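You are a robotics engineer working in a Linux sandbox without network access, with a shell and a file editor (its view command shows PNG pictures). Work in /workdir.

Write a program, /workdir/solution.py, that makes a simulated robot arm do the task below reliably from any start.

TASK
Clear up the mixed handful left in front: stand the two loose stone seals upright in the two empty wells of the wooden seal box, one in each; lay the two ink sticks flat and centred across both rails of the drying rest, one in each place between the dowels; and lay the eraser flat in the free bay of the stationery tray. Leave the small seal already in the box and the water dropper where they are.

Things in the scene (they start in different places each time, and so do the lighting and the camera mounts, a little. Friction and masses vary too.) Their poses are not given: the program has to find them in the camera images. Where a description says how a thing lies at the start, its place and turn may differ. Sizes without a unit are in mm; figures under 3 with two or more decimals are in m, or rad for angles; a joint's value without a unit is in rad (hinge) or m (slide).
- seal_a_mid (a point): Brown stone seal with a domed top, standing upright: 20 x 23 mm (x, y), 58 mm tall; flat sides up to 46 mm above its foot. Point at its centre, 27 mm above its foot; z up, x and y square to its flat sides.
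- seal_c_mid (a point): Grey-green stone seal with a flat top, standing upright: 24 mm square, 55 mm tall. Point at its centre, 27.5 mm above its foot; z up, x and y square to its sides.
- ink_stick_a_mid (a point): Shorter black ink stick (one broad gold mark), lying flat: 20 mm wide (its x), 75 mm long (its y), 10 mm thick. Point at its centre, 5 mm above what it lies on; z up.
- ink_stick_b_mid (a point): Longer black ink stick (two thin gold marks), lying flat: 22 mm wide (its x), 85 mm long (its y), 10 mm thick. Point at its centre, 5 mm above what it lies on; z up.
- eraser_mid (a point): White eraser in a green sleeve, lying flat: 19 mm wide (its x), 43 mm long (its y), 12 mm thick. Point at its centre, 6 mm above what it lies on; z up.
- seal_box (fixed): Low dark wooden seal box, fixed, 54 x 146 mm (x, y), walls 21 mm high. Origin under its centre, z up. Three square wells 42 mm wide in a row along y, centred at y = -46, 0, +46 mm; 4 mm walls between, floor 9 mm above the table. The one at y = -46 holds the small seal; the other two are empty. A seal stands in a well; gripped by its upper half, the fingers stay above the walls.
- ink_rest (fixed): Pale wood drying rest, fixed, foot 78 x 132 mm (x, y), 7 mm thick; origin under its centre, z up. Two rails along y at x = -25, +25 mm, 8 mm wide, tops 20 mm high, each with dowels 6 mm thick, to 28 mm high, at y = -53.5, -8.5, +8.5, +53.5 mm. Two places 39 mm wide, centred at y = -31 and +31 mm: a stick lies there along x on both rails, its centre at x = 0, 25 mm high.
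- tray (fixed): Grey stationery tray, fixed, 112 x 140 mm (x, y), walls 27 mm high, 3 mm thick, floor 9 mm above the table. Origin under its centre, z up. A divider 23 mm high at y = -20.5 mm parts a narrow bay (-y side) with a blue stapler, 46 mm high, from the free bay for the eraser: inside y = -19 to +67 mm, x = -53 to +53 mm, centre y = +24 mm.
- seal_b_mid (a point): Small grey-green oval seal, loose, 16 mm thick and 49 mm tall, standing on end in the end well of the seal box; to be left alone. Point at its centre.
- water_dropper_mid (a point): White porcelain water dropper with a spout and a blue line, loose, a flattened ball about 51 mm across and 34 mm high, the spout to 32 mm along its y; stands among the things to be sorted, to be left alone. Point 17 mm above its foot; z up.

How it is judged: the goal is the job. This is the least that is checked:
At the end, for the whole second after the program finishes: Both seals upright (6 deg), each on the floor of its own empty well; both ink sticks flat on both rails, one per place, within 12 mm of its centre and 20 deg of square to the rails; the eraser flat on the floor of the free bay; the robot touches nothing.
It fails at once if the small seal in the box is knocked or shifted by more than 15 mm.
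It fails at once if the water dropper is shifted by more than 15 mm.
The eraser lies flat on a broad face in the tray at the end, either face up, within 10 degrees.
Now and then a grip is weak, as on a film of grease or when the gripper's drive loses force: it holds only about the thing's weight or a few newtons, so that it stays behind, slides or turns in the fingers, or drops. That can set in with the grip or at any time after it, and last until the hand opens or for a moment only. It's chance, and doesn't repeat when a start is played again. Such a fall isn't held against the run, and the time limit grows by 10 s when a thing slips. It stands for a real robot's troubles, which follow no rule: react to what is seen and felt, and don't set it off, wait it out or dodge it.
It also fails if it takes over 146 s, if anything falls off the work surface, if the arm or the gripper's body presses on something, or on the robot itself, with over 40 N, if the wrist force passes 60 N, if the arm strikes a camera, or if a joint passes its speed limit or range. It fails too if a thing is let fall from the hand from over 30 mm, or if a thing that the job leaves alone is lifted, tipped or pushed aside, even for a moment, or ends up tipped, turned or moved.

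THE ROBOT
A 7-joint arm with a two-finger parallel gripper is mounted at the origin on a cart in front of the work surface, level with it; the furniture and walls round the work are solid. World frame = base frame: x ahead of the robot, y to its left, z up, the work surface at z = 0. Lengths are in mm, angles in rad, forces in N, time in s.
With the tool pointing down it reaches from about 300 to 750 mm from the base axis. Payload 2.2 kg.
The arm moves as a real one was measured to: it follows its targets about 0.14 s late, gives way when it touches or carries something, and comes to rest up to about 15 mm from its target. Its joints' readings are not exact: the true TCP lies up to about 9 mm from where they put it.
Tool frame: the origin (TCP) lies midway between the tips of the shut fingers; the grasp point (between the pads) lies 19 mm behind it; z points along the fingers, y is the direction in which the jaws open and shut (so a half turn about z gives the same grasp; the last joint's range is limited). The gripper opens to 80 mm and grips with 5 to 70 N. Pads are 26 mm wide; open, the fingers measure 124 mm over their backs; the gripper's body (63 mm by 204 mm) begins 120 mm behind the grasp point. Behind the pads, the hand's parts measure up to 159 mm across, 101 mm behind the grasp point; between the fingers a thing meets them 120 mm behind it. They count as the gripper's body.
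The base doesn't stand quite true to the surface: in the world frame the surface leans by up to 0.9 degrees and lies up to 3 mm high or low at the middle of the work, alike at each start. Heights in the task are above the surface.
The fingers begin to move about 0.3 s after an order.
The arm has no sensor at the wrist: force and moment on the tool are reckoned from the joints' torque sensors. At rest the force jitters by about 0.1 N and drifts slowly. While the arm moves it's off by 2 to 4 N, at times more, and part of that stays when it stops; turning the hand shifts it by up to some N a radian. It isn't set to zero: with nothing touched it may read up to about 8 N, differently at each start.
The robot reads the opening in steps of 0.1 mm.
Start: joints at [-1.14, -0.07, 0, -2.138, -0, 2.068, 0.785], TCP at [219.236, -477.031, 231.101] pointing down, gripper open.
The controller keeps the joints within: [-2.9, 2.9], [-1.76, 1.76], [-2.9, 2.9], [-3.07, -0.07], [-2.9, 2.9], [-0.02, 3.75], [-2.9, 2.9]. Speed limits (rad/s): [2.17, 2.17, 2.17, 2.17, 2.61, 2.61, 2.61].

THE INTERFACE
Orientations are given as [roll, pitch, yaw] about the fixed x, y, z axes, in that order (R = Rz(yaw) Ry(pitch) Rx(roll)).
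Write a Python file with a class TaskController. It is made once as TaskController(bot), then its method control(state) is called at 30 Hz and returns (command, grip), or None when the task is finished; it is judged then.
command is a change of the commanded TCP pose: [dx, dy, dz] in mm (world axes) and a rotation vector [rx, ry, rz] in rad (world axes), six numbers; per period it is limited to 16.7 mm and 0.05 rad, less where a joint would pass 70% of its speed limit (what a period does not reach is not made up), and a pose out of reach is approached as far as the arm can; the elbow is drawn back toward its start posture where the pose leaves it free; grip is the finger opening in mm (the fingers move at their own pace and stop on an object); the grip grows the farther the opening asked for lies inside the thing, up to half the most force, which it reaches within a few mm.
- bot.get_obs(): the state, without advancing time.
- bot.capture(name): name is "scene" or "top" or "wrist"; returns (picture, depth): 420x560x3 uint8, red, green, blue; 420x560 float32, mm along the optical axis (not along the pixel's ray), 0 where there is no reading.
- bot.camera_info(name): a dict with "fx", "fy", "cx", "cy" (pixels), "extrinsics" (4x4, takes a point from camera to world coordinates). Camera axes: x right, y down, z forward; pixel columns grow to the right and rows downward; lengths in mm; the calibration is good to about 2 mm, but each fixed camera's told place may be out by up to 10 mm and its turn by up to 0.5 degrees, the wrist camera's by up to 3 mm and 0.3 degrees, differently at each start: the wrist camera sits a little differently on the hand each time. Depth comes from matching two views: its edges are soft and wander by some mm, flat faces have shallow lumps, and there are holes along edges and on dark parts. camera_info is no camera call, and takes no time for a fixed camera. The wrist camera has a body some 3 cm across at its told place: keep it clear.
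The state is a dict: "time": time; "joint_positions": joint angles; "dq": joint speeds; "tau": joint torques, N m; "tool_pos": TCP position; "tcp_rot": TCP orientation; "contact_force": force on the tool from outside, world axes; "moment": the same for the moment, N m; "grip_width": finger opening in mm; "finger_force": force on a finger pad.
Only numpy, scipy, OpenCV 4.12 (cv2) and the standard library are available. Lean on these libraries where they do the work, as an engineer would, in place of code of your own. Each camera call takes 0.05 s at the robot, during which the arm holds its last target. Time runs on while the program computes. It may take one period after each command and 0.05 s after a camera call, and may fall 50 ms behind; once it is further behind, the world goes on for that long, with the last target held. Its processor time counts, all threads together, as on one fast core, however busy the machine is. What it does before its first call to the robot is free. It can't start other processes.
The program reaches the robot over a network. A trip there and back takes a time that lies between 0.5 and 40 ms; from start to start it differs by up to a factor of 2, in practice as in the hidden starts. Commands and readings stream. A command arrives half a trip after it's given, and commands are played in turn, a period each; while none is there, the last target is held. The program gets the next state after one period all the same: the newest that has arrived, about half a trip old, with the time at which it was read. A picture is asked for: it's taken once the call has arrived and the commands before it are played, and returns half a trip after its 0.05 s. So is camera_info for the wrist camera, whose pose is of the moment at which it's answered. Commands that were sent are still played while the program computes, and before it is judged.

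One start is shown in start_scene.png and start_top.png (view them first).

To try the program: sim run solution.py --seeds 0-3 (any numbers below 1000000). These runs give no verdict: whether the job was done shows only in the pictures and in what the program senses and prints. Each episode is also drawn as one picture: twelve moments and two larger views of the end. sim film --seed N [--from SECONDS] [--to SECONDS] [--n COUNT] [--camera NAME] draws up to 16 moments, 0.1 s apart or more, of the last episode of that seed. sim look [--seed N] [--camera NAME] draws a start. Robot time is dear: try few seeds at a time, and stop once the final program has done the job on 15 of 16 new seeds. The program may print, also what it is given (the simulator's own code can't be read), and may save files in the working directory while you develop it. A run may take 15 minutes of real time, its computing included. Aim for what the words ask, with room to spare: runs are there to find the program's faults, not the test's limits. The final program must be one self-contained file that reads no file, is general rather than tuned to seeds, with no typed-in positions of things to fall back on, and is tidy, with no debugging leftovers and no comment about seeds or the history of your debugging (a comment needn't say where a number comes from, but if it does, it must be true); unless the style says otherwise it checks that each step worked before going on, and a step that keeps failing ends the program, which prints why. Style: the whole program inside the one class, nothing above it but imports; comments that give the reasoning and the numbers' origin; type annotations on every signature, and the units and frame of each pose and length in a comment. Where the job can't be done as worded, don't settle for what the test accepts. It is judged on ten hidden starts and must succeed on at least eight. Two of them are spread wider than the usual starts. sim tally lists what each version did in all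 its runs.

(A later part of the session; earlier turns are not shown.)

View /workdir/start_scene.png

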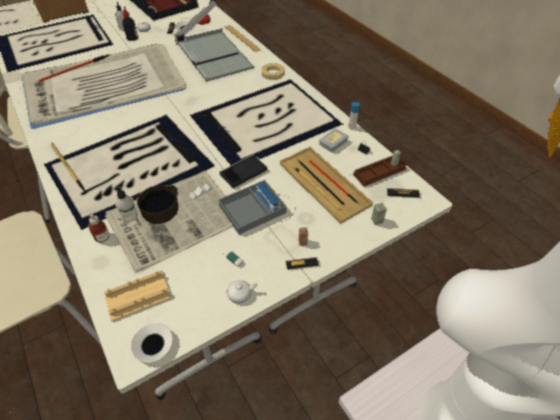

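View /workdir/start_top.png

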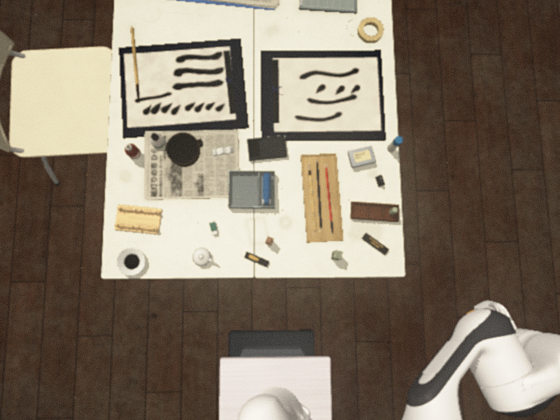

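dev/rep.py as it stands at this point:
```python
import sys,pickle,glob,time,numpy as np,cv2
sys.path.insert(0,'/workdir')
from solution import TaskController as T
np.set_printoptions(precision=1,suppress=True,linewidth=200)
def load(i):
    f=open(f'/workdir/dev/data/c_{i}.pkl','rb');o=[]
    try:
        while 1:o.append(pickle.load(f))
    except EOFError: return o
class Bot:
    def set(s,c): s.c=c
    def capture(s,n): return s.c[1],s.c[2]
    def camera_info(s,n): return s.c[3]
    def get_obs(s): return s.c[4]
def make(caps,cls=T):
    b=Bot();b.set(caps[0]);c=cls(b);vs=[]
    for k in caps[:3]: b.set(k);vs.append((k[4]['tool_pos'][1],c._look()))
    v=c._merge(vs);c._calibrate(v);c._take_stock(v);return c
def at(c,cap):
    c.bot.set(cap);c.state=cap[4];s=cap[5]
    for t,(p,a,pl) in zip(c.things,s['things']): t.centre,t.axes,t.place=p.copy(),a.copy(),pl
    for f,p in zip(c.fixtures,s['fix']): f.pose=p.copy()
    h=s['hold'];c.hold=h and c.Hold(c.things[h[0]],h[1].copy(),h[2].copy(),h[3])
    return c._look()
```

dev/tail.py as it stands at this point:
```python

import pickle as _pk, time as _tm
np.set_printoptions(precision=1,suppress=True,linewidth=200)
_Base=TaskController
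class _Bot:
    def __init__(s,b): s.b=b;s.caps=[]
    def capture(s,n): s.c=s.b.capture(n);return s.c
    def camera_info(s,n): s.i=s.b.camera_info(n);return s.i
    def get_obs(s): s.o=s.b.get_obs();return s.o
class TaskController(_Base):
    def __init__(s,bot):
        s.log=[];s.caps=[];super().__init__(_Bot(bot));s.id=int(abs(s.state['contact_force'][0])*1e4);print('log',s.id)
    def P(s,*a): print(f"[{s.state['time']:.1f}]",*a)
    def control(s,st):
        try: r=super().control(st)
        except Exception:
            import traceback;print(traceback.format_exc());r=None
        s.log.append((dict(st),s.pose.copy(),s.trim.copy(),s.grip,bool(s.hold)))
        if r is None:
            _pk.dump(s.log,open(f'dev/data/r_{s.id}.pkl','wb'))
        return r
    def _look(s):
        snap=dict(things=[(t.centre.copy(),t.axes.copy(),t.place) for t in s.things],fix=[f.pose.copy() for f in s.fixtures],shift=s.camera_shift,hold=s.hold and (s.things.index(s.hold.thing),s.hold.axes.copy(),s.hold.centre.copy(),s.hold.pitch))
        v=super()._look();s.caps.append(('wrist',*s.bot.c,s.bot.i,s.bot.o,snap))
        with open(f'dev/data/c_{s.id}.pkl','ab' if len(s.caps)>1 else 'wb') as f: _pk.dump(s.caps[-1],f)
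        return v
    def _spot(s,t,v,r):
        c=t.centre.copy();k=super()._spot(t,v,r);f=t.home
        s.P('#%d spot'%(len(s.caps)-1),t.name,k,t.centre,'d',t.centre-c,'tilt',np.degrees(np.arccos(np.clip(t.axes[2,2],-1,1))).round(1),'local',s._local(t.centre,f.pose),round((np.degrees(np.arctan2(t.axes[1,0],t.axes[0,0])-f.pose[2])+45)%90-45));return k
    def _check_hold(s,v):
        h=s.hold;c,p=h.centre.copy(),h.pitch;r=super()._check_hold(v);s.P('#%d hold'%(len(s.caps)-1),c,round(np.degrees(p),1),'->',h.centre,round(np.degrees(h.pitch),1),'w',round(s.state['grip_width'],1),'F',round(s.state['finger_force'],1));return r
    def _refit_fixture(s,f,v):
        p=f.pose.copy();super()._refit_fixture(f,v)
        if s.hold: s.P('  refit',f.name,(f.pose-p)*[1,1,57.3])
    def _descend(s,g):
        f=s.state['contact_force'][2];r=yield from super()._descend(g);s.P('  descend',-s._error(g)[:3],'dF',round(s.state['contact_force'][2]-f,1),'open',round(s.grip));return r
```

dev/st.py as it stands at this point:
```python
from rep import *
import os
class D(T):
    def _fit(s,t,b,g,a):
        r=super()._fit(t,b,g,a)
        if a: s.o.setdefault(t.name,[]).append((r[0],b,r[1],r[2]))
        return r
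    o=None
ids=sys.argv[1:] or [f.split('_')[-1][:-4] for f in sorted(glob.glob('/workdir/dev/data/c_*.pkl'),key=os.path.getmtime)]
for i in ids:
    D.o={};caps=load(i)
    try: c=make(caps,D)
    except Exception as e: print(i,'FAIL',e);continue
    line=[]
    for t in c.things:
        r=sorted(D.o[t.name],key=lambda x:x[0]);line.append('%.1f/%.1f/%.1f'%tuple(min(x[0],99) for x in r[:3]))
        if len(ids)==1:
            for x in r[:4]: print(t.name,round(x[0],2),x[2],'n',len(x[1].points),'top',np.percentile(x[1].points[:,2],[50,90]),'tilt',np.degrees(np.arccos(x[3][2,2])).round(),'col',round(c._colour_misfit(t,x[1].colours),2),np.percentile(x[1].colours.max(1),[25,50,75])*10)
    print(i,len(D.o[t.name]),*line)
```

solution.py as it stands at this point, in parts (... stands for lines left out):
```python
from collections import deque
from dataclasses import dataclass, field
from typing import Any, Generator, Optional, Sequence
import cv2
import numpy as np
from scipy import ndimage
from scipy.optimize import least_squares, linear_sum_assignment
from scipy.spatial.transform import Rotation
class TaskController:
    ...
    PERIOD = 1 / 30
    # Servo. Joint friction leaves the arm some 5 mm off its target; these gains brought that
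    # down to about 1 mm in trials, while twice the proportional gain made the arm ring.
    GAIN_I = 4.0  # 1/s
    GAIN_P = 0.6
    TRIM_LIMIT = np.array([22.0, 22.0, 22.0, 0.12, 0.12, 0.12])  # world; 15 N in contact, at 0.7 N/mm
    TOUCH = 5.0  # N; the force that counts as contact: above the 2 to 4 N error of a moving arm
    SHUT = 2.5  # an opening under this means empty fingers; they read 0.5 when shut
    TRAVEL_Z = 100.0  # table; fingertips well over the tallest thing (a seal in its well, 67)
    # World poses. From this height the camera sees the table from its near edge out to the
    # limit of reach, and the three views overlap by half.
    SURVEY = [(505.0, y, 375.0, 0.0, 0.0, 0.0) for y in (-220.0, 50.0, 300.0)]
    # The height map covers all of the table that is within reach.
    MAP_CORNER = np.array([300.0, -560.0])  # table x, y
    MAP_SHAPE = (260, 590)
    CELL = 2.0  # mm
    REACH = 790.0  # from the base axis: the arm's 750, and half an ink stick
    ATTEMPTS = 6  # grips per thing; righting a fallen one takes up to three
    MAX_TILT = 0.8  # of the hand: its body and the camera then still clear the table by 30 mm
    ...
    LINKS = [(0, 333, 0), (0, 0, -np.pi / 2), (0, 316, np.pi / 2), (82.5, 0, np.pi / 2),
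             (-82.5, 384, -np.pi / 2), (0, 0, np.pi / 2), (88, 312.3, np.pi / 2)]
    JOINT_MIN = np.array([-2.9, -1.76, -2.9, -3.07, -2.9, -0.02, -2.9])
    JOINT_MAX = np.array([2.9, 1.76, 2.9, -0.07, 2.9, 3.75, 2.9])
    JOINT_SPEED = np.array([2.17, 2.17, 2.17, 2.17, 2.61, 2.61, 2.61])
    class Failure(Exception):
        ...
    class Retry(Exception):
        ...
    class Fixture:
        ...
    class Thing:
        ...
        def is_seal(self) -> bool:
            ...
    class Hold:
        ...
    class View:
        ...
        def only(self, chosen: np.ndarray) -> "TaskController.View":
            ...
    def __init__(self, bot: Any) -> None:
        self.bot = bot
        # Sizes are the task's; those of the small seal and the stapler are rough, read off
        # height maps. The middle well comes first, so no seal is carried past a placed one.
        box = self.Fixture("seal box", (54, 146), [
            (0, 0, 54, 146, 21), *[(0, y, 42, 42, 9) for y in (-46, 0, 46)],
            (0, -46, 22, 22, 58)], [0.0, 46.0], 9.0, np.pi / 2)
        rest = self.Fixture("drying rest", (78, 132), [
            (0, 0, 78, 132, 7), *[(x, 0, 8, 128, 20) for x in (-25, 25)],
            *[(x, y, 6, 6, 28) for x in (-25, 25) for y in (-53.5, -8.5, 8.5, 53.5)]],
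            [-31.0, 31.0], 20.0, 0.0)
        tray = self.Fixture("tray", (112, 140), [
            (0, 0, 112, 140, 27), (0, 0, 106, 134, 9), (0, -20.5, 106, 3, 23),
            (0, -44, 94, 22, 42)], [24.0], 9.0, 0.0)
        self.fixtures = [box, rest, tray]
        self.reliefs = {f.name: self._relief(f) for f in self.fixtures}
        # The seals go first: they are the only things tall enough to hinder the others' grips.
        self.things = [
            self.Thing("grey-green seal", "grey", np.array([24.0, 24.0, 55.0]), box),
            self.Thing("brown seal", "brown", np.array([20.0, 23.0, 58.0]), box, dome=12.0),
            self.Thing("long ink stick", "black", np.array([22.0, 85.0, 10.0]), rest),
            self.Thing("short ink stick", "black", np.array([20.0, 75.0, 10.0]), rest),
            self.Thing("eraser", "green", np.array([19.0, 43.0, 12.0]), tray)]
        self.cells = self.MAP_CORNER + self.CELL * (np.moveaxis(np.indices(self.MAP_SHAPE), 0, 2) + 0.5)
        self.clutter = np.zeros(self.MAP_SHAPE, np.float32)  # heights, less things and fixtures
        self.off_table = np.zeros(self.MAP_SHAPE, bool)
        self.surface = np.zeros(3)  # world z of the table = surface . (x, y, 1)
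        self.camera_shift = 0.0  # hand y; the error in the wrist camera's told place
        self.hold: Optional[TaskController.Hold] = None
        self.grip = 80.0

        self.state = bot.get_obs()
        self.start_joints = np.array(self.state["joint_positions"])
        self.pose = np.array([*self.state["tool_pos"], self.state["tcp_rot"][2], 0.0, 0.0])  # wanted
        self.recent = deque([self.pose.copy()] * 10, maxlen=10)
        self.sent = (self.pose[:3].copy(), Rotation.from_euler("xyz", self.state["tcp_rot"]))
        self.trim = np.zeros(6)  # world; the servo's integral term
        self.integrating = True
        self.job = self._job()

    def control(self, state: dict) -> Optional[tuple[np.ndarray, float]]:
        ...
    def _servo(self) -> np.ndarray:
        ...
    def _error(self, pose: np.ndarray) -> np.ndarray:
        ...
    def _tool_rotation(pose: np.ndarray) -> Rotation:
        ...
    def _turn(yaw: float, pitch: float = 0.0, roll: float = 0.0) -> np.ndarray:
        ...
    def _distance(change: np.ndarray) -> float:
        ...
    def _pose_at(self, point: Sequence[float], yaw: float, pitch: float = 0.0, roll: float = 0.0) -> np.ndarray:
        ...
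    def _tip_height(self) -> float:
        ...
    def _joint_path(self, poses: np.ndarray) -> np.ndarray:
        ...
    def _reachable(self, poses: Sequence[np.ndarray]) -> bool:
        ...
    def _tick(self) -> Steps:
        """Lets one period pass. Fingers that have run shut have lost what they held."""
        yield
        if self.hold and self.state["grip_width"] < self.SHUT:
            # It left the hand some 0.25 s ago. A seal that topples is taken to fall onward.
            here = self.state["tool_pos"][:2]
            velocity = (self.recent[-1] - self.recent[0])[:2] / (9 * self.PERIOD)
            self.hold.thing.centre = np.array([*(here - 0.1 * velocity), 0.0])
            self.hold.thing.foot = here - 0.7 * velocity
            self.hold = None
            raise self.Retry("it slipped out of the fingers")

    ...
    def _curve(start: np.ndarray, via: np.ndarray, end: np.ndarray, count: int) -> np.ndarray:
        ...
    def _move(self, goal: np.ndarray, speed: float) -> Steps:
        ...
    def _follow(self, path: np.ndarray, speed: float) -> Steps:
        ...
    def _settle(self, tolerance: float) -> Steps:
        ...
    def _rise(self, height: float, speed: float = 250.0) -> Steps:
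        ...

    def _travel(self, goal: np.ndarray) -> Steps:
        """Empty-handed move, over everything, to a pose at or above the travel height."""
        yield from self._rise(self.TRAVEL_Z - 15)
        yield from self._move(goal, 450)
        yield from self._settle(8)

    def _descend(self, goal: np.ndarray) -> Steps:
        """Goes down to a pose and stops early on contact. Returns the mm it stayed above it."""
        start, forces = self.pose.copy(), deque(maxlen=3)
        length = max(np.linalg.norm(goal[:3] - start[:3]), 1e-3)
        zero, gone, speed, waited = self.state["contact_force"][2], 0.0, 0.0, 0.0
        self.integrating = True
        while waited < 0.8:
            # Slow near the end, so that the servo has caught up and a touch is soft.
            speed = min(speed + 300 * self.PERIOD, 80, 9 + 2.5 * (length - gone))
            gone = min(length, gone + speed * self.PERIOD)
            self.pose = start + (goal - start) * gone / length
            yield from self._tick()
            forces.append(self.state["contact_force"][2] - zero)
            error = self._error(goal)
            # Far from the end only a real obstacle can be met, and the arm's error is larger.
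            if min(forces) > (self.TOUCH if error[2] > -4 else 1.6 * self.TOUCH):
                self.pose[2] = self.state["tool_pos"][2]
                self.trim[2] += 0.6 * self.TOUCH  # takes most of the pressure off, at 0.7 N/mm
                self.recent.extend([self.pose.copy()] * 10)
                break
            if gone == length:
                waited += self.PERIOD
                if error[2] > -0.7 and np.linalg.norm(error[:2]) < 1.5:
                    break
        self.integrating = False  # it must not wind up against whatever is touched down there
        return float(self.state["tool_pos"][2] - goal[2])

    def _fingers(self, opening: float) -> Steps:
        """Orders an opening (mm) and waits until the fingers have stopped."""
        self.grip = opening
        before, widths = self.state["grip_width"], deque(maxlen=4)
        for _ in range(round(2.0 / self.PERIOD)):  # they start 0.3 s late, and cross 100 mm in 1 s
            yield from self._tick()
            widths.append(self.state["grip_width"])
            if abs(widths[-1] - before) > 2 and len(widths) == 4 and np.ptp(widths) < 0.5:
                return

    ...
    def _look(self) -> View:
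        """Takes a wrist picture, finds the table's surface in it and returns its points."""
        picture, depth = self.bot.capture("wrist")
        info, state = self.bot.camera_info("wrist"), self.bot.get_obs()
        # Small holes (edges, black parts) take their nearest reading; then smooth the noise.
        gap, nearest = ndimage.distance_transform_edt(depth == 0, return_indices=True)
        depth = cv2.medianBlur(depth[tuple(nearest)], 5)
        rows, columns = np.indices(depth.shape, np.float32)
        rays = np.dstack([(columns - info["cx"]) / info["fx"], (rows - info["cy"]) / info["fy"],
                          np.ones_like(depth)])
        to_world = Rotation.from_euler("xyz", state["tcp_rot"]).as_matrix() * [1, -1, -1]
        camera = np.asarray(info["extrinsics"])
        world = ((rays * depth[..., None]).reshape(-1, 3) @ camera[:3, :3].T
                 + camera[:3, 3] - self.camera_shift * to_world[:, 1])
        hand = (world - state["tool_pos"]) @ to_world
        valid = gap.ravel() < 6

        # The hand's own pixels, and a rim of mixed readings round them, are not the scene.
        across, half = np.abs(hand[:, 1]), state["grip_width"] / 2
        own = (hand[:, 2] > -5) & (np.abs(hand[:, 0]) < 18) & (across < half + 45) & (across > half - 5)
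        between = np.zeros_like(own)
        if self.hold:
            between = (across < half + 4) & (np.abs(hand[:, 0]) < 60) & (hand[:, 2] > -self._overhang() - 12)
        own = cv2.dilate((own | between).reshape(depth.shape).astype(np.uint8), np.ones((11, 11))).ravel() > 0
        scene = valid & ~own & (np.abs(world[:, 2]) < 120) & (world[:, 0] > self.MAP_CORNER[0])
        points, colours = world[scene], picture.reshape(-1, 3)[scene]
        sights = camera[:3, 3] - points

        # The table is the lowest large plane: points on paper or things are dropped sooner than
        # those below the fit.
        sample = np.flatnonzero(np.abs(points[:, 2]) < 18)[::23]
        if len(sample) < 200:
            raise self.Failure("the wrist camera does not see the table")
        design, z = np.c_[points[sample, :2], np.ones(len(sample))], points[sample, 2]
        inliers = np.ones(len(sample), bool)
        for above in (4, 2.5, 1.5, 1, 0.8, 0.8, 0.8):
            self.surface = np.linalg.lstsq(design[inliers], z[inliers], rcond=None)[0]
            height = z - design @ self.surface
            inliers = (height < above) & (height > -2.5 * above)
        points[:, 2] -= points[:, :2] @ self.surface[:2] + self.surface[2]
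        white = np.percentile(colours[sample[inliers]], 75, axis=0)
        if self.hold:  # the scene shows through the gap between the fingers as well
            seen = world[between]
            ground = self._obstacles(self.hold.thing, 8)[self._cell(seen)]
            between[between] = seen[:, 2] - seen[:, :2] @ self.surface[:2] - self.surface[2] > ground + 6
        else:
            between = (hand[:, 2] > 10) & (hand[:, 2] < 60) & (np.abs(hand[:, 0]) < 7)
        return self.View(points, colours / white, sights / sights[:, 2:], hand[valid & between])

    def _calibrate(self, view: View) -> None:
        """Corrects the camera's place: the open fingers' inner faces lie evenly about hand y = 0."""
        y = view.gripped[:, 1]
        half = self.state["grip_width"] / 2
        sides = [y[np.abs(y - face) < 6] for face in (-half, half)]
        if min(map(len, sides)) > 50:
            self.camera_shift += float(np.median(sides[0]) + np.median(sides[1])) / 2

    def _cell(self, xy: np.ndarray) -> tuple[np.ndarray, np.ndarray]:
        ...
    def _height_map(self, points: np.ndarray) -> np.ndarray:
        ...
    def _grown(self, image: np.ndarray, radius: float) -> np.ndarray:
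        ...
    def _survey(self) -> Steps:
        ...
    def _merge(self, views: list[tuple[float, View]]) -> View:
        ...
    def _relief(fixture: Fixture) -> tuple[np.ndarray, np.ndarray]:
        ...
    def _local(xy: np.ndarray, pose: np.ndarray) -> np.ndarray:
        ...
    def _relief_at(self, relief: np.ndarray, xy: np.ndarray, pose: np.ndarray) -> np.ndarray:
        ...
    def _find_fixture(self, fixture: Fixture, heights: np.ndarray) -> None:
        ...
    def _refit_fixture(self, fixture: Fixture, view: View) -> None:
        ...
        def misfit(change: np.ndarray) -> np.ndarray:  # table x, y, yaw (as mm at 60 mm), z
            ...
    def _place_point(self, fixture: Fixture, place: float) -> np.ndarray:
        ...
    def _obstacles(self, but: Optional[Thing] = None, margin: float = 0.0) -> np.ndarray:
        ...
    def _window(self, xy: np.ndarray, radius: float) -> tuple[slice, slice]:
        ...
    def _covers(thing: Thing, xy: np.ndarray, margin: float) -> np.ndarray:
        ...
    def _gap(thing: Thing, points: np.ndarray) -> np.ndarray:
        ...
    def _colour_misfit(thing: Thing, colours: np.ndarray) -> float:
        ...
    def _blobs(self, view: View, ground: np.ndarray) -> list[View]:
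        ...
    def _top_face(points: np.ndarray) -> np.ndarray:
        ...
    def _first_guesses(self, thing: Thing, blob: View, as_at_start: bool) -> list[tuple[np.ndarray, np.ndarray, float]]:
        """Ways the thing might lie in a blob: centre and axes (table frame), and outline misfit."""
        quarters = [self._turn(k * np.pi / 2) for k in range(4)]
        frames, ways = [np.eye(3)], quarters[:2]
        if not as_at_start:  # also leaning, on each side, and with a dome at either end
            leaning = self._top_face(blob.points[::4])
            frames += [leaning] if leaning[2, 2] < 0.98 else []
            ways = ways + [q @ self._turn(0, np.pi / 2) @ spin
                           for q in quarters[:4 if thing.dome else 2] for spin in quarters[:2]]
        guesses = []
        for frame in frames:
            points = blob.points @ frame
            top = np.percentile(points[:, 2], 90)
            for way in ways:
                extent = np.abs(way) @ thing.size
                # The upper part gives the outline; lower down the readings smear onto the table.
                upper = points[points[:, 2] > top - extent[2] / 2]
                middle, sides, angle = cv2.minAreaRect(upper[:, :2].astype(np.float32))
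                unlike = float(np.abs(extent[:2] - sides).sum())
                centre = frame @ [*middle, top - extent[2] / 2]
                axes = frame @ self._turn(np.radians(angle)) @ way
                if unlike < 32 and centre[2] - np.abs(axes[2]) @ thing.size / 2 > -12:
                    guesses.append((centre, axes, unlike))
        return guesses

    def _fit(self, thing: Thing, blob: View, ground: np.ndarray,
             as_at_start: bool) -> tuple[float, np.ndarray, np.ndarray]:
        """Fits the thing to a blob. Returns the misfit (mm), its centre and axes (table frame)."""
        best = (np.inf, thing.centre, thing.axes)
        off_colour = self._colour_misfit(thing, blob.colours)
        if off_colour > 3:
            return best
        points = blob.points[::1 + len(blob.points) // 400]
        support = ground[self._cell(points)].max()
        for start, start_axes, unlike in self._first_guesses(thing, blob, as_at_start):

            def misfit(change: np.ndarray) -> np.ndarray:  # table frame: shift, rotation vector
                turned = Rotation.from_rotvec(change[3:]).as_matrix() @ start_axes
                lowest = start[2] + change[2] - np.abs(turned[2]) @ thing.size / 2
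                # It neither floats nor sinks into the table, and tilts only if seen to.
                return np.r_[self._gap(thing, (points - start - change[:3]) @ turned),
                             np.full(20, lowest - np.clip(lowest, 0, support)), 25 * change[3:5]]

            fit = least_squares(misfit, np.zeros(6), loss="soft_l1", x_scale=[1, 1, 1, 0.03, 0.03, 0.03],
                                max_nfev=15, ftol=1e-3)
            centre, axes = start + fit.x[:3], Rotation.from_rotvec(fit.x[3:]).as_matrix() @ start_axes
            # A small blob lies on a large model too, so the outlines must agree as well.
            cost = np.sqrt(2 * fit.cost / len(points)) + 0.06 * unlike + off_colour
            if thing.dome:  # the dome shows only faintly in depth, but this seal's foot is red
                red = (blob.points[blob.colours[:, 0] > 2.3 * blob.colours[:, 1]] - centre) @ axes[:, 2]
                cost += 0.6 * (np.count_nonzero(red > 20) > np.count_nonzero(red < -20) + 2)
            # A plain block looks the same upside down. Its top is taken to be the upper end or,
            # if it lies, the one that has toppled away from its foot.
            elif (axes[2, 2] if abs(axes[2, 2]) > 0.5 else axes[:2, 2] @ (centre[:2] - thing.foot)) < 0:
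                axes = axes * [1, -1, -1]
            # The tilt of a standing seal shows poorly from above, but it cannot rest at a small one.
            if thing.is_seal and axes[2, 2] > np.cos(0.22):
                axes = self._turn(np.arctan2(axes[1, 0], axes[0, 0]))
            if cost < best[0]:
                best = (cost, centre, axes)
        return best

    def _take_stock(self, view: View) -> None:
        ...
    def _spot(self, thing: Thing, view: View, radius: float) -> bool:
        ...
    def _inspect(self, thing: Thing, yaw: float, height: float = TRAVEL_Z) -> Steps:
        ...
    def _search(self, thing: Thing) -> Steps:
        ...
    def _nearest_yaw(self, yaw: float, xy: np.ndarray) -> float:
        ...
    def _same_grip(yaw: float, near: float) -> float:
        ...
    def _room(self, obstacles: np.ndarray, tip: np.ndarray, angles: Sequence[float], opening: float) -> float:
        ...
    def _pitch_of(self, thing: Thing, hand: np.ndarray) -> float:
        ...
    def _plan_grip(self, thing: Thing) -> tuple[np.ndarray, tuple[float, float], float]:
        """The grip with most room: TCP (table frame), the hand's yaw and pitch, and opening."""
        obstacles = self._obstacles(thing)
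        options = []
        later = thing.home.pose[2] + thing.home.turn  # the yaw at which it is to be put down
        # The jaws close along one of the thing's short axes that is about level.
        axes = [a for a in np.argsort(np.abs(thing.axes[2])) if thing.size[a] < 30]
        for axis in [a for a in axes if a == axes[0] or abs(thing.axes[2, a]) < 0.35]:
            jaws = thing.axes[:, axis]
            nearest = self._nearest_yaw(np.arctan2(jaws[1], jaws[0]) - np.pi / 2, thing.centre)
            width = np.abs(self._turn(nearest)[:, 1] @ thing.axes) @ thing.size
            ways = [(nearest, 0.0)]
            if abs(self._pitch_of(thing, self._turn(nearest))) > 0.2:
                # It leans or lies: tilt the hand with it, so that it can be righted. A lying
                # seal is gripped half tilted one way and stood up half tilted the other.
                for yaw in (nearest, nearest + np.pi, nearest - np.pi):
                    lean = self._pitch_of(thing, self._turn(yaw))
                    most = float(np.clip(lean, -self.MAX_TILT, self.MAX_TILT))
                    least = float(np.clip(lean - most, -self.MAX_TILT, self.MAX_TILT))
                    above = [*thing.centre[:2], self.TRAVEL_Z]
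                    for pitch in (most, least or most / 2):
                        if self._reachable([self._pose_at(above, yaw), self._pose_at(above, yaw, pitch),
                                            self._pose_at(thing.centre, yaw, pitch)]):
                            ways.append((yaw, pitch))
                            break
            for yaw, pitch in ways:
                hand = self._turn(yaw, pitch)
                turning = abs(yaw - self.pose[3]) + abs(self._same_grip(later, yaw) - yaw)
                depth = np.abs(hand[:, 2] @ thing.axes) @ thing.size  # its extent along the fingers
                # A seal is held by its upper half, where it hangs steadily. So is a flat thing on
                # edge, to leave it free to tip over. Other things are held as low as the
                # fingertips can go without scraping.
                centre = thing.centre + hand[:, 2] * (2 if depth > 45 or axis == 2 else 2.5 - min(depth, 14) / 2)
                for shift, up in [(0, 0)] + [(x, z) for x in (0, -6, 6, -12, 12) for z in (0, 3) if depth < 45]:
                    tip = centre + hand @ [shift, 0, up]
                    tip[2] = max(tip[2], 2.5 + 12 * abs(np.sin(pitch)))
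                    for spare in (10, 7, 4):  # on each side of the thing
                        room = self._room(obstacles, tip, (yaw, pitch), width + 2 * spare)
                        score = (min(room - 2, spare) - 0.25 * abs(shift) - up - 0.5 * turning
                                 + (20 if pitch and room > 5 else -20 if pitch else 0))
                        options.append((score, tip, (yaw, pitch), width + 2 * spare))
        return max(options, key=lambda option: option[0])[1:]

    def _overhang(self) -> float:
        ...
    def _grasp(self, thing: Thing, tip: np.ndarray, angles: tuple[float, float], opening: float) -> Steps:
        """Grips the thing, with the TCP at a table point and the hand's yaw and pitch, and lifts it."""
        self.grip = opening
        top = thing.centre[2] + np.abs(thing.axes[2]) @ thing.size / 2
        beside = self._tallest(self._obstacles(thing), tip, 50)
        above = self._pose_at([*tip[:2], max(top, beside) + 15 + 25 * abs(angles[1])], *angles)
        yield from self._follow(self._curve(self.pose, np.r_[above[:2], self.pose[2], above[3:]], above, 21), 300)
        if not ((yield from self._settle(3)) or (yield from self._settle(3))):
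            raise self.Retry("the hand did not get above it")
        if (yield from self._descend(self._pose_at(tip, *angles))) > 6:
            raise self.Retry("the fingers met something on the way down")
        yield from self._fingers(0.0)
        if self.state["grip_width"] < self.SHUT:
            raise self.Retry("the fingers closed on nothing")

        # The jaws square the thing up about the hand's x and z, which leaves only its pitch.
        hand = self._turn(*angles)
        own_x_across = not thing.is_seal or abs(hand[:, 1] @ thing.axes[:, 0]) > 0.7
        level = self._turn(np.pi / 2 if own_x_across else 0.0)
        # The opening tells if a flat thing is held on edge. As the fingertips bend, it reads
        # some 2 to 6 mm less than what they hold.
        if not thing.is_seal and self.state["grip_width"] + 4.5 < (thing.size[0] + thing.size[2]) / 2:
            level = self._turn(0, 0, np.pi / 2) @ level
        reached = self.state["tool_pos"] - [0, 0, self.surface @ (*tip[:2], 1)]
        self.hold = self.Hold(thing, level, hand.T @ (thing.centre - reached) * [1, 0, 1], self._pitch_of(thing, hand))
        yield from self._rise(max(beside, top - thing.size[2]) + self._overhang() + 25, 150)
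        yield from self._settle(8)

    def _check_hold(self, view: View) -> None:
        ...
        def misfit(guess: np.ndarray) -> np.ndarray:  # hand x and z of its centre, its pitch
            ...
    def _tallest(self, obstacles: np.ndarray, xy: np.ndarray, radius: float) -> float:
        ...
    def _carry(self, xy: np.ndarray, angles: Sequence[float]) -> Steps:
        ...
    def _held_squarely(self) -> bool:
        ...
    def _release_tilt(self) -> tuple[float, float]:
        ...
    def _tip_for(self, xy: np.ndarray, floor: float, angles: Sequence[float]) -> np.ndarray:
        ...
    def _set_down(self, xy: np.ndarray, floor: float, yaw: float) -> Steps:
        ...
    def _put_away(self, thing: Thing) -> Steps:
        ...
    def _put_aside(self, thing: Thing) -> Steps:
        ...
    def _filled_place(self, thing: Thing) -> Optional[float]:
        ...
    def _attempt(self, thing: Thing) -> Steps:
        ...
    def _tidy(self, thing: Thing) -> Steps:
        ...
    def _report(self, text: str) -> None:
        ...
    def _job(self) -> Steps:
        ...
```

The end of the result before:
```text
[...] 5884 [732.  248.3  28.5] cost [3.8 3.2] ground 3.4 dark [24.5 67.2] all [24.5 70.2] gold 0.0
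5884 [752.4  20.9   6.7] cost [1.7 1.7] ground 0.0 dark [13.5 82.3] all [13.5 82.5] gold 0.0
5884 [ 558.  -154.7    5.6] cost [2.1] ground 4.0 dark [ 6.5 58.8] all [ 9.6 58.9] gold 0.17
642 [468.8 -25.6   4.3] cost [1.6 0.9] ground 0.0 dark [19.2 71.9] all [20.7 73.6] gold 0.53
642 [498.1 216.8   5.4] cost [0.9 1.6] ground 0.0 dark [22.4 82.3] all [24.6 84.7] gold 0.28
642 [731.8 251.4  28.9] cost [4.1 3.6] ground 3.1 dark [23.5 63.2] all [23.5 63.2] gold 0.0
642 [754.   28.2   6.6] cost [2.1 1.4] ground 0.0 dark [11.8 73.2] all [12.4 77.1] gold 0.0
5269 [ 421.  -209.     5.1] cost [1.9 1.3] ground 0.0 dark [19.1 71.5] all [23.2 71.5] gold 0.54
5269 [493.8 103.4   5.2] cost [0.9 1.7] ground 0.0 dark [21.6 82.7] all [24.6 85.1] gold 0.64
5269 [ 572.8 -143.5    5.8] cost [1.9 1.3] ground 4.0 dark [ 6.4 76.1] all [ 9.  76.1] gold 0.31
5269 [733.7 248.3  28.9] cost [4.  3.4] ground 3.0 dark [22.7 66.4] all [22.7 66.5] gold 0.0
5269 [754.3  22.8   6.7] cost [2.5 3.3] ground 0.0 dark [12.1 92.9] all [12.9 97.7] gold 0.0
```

```bash
cd /workdir && cp solution.py dev/v_300.py && cat dev/ed.py && python3 - <<'E'
import glob,pickle,numpy as np
m=[]
for f in glob.glob('dev/data/r_*.pkl'):
    L=pickle.load(open(f,'rb'));F=np.array([l[0]['contact_force'] for l in L]);m.append((round(float(np.linalg.norm(F-F[0],axis=1).max()),1),f[11:-4]))
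print(sorted(m))
E
```

```text
class Ed:
    def __init__(s,f='/workdir/solution.py'): s.f=f;s.s=open(f).read()
    def rep(s,a,b):
        assert s.s.count(a)==1,(s.s.count(a),a)
        s.s=s.s.replace(a,b)
    def between(s,a,b,new):
        i=s.s.index(a);j=s.s.index(b,i);s.s=s.s[:i]+new+s.s[j:]
    def save(s): open(s.f,'w').write(s.s)
[(3.9, '18228'), (4.2, '6719'), (4.4, '188'), (4.5, '5602'), (4.6, '13854'), (5.0, '208'), (5.1, '13305'), (5.1, '4767'), (5.2, '11353'), (5.5, '3917'), (5.7, '19521'), (6.0, '1086'), (6.0, '18139'), (6.1, '8949'), (6.3, '5884'), (6.6, '9459'), (7.1, '1699'), (7.1, '6744'), (7.6, '834'), (8.2, '1371'), (8.7, '9165'), (10.9, '6267'), (11.3, '21667'), (11.9, '6677'), (12.0, '5448'), (12.4, '17282'), (13.5, '642'), (14.0, '33817'), (14.3, '3278'), (17.9, '4192'), (19.9, '15886'), (46.1, '5269')]
```

```bash
cd /workdir && export PYTHONPATH=dev:$PYTHONPATH && python3 - <<'E'
from ed import Ed
e=Ed()
e.rep('''    SHUT = 2.5  #''','''    STUCK = 32.0  # N; half the wrist's limit, and well over the 20 N seen at most in sound trials
    SHUT = 2.5  #''')
e.rep('''        self.camera_shift = 0.0  # hand y; the error in the wrist camera's told place
''','''        self.camera_shift = np.zeros(3)  # hand frame; the error in the wrist camera's told place
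''')
e.rep('''        self.start_joints = np.array(self.state["joint_positions"])
''','''        self.start_joints = np.array(self.state["joint_positions"])
        self.start_force = np.array(self.state["contact_force"])  # world; its reading in free air
''')
e.rep("self.camera_shift * to_world[:, 1])","to_world @ self.camera_shift)")
e.rep("self.camera_shift += float(np.median(sides[0]) + np.median(sides[1])) / 2",
'''self.camera_shift[1] += (np.median(sides[0]) + np.median(sides[1])) / 2

    def _calibrate_height(self) -> None:
        """Corrects the camera's height, and with it the surface's, while the fingertips are on the table."""
        x, y, z = self.state["tool_pos"]
        shift = np.clip(self.camera_shift[2] + self.surface @ (x, y, 1) - z, -5, 5)  # the task's 3 and 2 mm
        self.surface[2] -= shift - self.camera_shift[2]
        self.camera_shift[2] = shift''')
e.rep('''Fingers that have run shut have lost what they held."""
        yield
''','''Fingers that have run shut have lost what they held."""
        yield
        if np.linalg.norm(self.state["contact_force"] - self.start_force) > self.STUCK:
            self.pose[:3], self.trim, self.integrating = self.state["tool_pos"], np.zeros(6), False
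            yield from [None] * 10  # for the arm to give way
            raise self.Failure("the hand is stuck on something")
''')
e.between('    def _descend(self','    def _fingers(self','''    def _descend(self, *goals: np.ndarray) -> Steps:
        """Goes down to each pose in turn and stops on contact. Returns the mm it is above the first."""
        zero, forces, touched = self.state["contact_force"][2], deque([0.0], maxlen=3), False
        self.integrating = True
        for goal in goals:
            start, gone, speed, waited = self.pose.copy(), 0.0, 0.0, 0.0
            length = max(np.linalg.norm(goal[:3] - start[:3]), 1e-3)
            while waited < 0.8 and not touched:
                # Slow near the end, so that the servo has caught up and a touch is soft.
                speed = min(speed + 300 * self.PERIOD, 80, 9 + 2.5 * (length - gone))
                gone = min(length, gone + speed * self.PERIOD)
                self.pose = start + (goal - start) * gone / length
                yield from self._tick()
                forces.append(self.state["contact_force"][2] - zero)
                above, error = self.state["tool_pos"][2] - goals[0][2], self._error(goal)
                # Far from the end only a real obstacle can be met, and the arm's error is larger.
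                touched = min(forces) > (self.TOUCH if above < 4 else 1.6 * self.TOUCH)
                if gone == length:
                    waited += self.PERIOD
                    if error[2] > -0.7 and np.linalg.norm(error[:2]) < 1.5:
                        break
        if touched:
            self.pose[2] = self.state["tool_pos"][2]
            self.trim[2] += 0.6 * self.TOUCH  # takes most of the pressure off, at 0.7 N/mm
            self.recent.extend([self.pose.copy()] * 10)
        self.integrating = False  # it must not wind up against whatever is touched down there
        return float(above)

''')
e.rep('''        if (yield from self._descend(self._pose_at(tip, *angles))) > 6:
            raise self.Retry("the fingers met something on the way down")
''','''        # The camera's height may be 4 mm out, and fingers that much too high ride over a flat
        # thing. So they go on down until they feel the table.
        feel = tip[2] < 4.5
        tips = [tip, [*tip[:2], -5.0]] if feel else [tip]
        if (yield from self._descend(*[self._pose_at(point, *angles) for point in tips])) > 6:
            raise self.Retry("the fingers met something on the way down")
        if feel:
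            self._calibrate_height()
''')
e.rep('''Other things are held as low as the
                # fingertips can go without scraping.''','''Other things are held low, with
                # the fingertips just clear of what they lie on.''')
e.rep('''                unlike = float(np.abs(extent[:2] - sides).sum())
''','''                unlike = float(np.abs(extent[:2] - sides).sum())
                if as_at_start and not thing.is_seal:  # smear only widens: what is narrower is a brush or a rim
                    unlike += 5 * max(0, thing.size[0] - min(sides) - 2)
''')
e.rep('''            if thing.dome:  # the dome shows''','''            cost += 0.5 * max(0, np.abs(axes[2]) @ thing.size / 2 - centre[2] - 2)  # still sunk into the table
            if as_at_start and thing.colour == "black":  # its gold mark, a fifth or more of its middle
                middle = blob.colours[np.all(np.abs((blob.points - centre) @ axes[:, :2]) < [6, 22], axis=1)]
                cost += 2 * (np.count_nonzero(middle[:, 0] > np.maximum(1.6 * middle[:, 2], 0.3)) < len(middle) / 20)
            if thing.dome:  # the dome shows''')
e.save()
import re
s=open('dev/tail.py').read()
s=s.replace("def _descend(s,g):","def _descend(s,*g):").replace("super()._descend(g);s.P('  descend',-s._error(g)[:3]","super()._descend(*g);s.P('  descend',-s._error(g[0])[:3]").replace("shift=s.camera_shift,","shift=s.camera_shift.copy(),")
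s+="    def _calibrate_height(s):\n        super()._calibrate_height();s.P('  camera',s.camera_shift)\n"
open('dev/tail.py','w').write(s)
E
awk 'length>120' solution.py; python3 dev/st.py
cat > dev/cmp.py <<'E'
from rep import *
import v_300,os
for i in [f.split('_')[-1][:-4] for f in sorted(glob.glob('/workdir/dev/data/c_*.pkl'),key=os.path.getmtime)]:
    caps=load(i)
    if len(caps)<5: continue
    A,B=make(caps,v_300.TaskController),make(caps);n=0
    if i=='5269': B.clutter=A.clutter
    for k,cap in enumerate(caps[3:],3):
        if cap[5]['hold'] or cap[4]['tool_pos'][2]>250: continue
        res=[]
        for c in (A,B):
            v=at(c,cap);cam=np.array(cap[3]['extrinsics'])[:2,3];t=min(c.things,key=lambda t:np.linalg.norm(t.centre[:2]-cam))
            res.append((c._spot(t,v,120),t.centre.copy(),t.axes[2,2]))
        n+=1
        if res[0][0]!=res[1][0] or np.abs(res[0][1]-res[1][1]).max()>1: print(i,k,t.name,res)
    print(i,n,'compared')
E
python3 dev/cmp.py
```

```text
1371 19 2.0/99.0/99.0 2.1/5.1/99.0 1.2/1.6/5.0 1.3/2.2/5.0 1.2/7.1/99.0
6267 19 1.9/99.0/99.0 1.7/4.5/99.0 1.0/1.8/99.0 1.2/2.0/5.3 1.0/99.0/99.0
5448 19 3.0/99.0/99.0 1.6/6.1/99.0 0.9/1.6/5.2 0.9/1.4/5.1 1.0/7.5/99.0
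9165 20 2.4/6.0/99.0 2.2/5.6/99.0 0.9/1.2/5.6 1.1/1.7/4.9 0.9/6.6/7.9
4192 18 1.9/6.3/99.0 1.1/4.6/99.0 0.9/1.6/5.9 1.0/1.6/5.2 1.0/99.0/99.0
15886 21 2.2/5.6/99.0 1.2/5.7/99.0 0.9/1.7/6.3 1.2/1.5/5.1 1.1/6.0/6.2
3278 20 2.5/99.0/99.0 2.2/5.7/99.0 0.9/1.6/5.2 0.9/1.7/5.2 1.2/7.6/99.0
33817 22 2.5/99.0/99.0 1.8/5.5/99.0 1.0/1.4/3.6 0.9/1.9/3.2 1.3/99.0/99.0
5602 17 2.5/99.0/99.0 2.9/5.3/99.0 1.3/1.5/6.0 1.0/2.4/5.2 1.0/7.5/99.0
1086 21 1.1/99.0/99.0 2.0/4.5/99.0 1.1/1.4/5.4 0.9/1.2/5.2 1.1/6.6/7.8
11353 20 2.4/99.0/99.0 2.1/5.0/99.0 1.0/1.6/3.5 1.0/1.9/4.4 1.1/99.0/99.0
8949 18 2.3/7.4/99.0 1.6/5.1/99.0 1.0/1.6/99.0 1.0/1.6/99.0 1.3/99.0/99.0
208 19 1.8/99.0/99.0 2.1/4.9/99.0 1.1/1.4/6.4 1.0/1.4/5.3 1.6/6.5/99.0
6719 20 2.5/99.0/99.0 1.5/5.7/99.0 0.9/1.5/99.0 0.9/1.6/6.0 1.2/7.1/7.2
18228 21 1.7/5.7/99.0 1.7/4.9/99.0 1.3/1.8/99.0 1.2/2.3/6.2 1.1/99.0/99.0
4767 20 1.8/99.0/99.0 1.9/4.8/99.0 1.0/1.4/4.2 1.1/1.9/3.8 1.1/7.0/99.0
18139 20 1.4/6.0/99.0 1.5/4.5/99.0 1.0/1.6/99.0 0.9/1.9/99.0 1.3/6.3/99.0
13305 21 1.8/99.0/99.0 2.2/4.7/99.0 1.3/1.7/8.1 1.0/1.7/6.2 1.4/6.8/99.0
19521 20 2.5/99.0/99.0 2.0/4.8/99.0 1.1/1.5/99.0 1.0/1.6/4.4 1.2/99.0/99.0
13854 20 2.4/6.7/99.0 2.5/5.5/99.0 1.0/1.5/99.0 0.9/1.6/5.7 1.0/7.1/7.6
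9459 22 1.8/99.0/99.0 2.0/4.9/99.0 0.9/1.6/5.4 1.0/1.7/5.0 0.9/7.1/99.0
21667 18 2.5/99.0/99.0 1.4/5.2/99.0 0.9/1.9/5.5 1.2/1.5/5.3 1.2/99.0/99.0
834 21 2.4/99.0/99.0 2.0/5.3/99.0 1.4/1.7/5.0 1.2/1.2/4.7 1.0/99.0/99.0
6744 16 2.2/99.0/99.0 1.4/5.5/99.0 1.0/1.5/99.0 1.2/1.6/5.5 1.3/7.3/99.0
3917 16 2.5/99.0/99.0 1.9/5.9/99.0 1.0/1.8/5.8 0.9/1.5/5.1 1.3/6.7/7.8
1699 20 1.8/99.0/99.0 1.8/4.3/99.0 1.0/1.7/6.5 1.1/1.5/5.6 1.1/99.0/99.0
188 21 2.1/99.0/99.0 1.4/4.9/99.0 0.9/1.7/6.4 1.2/1.8/4.8 1.4/99.0/99.0
17282 20 2.3/5.9/99.0 2.2/5.0/99.0 1.0/1.5/99.0 0.9/1.7/4.2 1.0/99.0/99.0
6677 20 2.8/5.6/99.0 1.9/5.7/99.0 0.9/1.5/6.4 0.9/1.8/5.7 1.2/6.9/7.4
5884 21 2.3/99.0/99.0 1.9/5.3/99.0 1.0/1.4/99.0 0.9/1.7/5.9 1.0/7.2/99.0
642 19 2.2/5.5/99.0 1.6/5.2/99.0 0.9/1.6/99.0 0.9/1.6/6.3 1.3/6.7/99.0
5269 22 2.2/99.0/99.0 2.7/5.5/99.0 0.9/1.9/5.4 1.3/1.7/4.9 1.0/6.6/99.0
1371 12 compared
6267 10 compared
5448 10 compared
9165 13 compared
4192 9 compared
15886 18 compared
3278 16 compared
33817 18 compared
17282 10 compared
6677 12 compared
5884 12 compared
642 16 compared
5269 15 short ink stick [(True, array([ 571.8, -140.7,    3.9]), np.float64(0.8298269667049195)), (True, array([ 571.8, -139.8,    6.3]), np.float64(0.9834251403940156))]
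5269 17 short ink stick [(True, array([ 572.2, -141.6,    3.2]), np.float64(0.7854184239022742)), (True, array([ 572.4, -140.2,    6.2]), np.float64(0.9939656180897559))]
5269 18 short ink stick [(True, array([ 572.4, -139.4,    4.3]), np.float64(0.8389216391162267)), (True, array([ 572.5, -138.7,    6.5]), np.float64(0.985445639620554))]
5269 20 short ink stick [(True, array([ 573.1, -141.3,    3.3]), np.float64(0.7710284493201138)), (True, array([ 573.3, -140. ,    6.3]), np.float64(0.992119671512181))]
5269 21 short ink stick [(True, array([ 572.7, -139.4,    4.2]), np.float64(0.8482556698506788)), (True, array([ 572.8, -139.2,    8.4]), np.float64(0.9673400371577892))]
5269 23 short ink stick [(True, array([ 572.3, -145.8,    2.1]), np.float64(0.048970150823645864)), (True, array([ 572.3, -140.6,    6.2]), np.float64(0.9899246603319108))]
5269 24 short ink stick [(True, array([ 572.1, -139.3,    4.2]), np.float64(0.8527574580757066)), (True, array([ 572.4, -138.4,    6.3]), np.float64(0.9872709327595749))]
5269 26 short ink stick [(True, array([ 572.2, -141.1,    3.7]), np.float64(0.8599493353323112)), (True, array([ 572.2, -140.4,    6.3]), np.float64(0.998125733365864))]
5269 27 short ink stick [(True, array([ 573. , -139.3,    4.5]), np.float64(0.8738470612873704)), (True, array([ 573. , -138.7,    6.3]), np.float64(0.9816118878720769))]
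5269 29 short ink stick [(True, array([ 572.3, -145.6,    1.8]), np.float64(0.0008305958706261965)), (True, array([ 572.5, -140.7,    6. ]), np.float64(0.9944212036150468))]
5269 30 short ink stick [(True, array([ 572.9, -139.4,    4.4]), np.float64(0.8664497416353588)), (True, array([ 573.3, -138.8,    6.3]), np.float64(0.9834499457730428))]
5269 32 short ink stick [(True, array([ 573.3, -141.3,    3.2]), np.float64(0.800264760543437)), (True, array([ 573.2, -140.2,    6.2]), np.float64(0.9938247524511579))]
5269 18 compared
```

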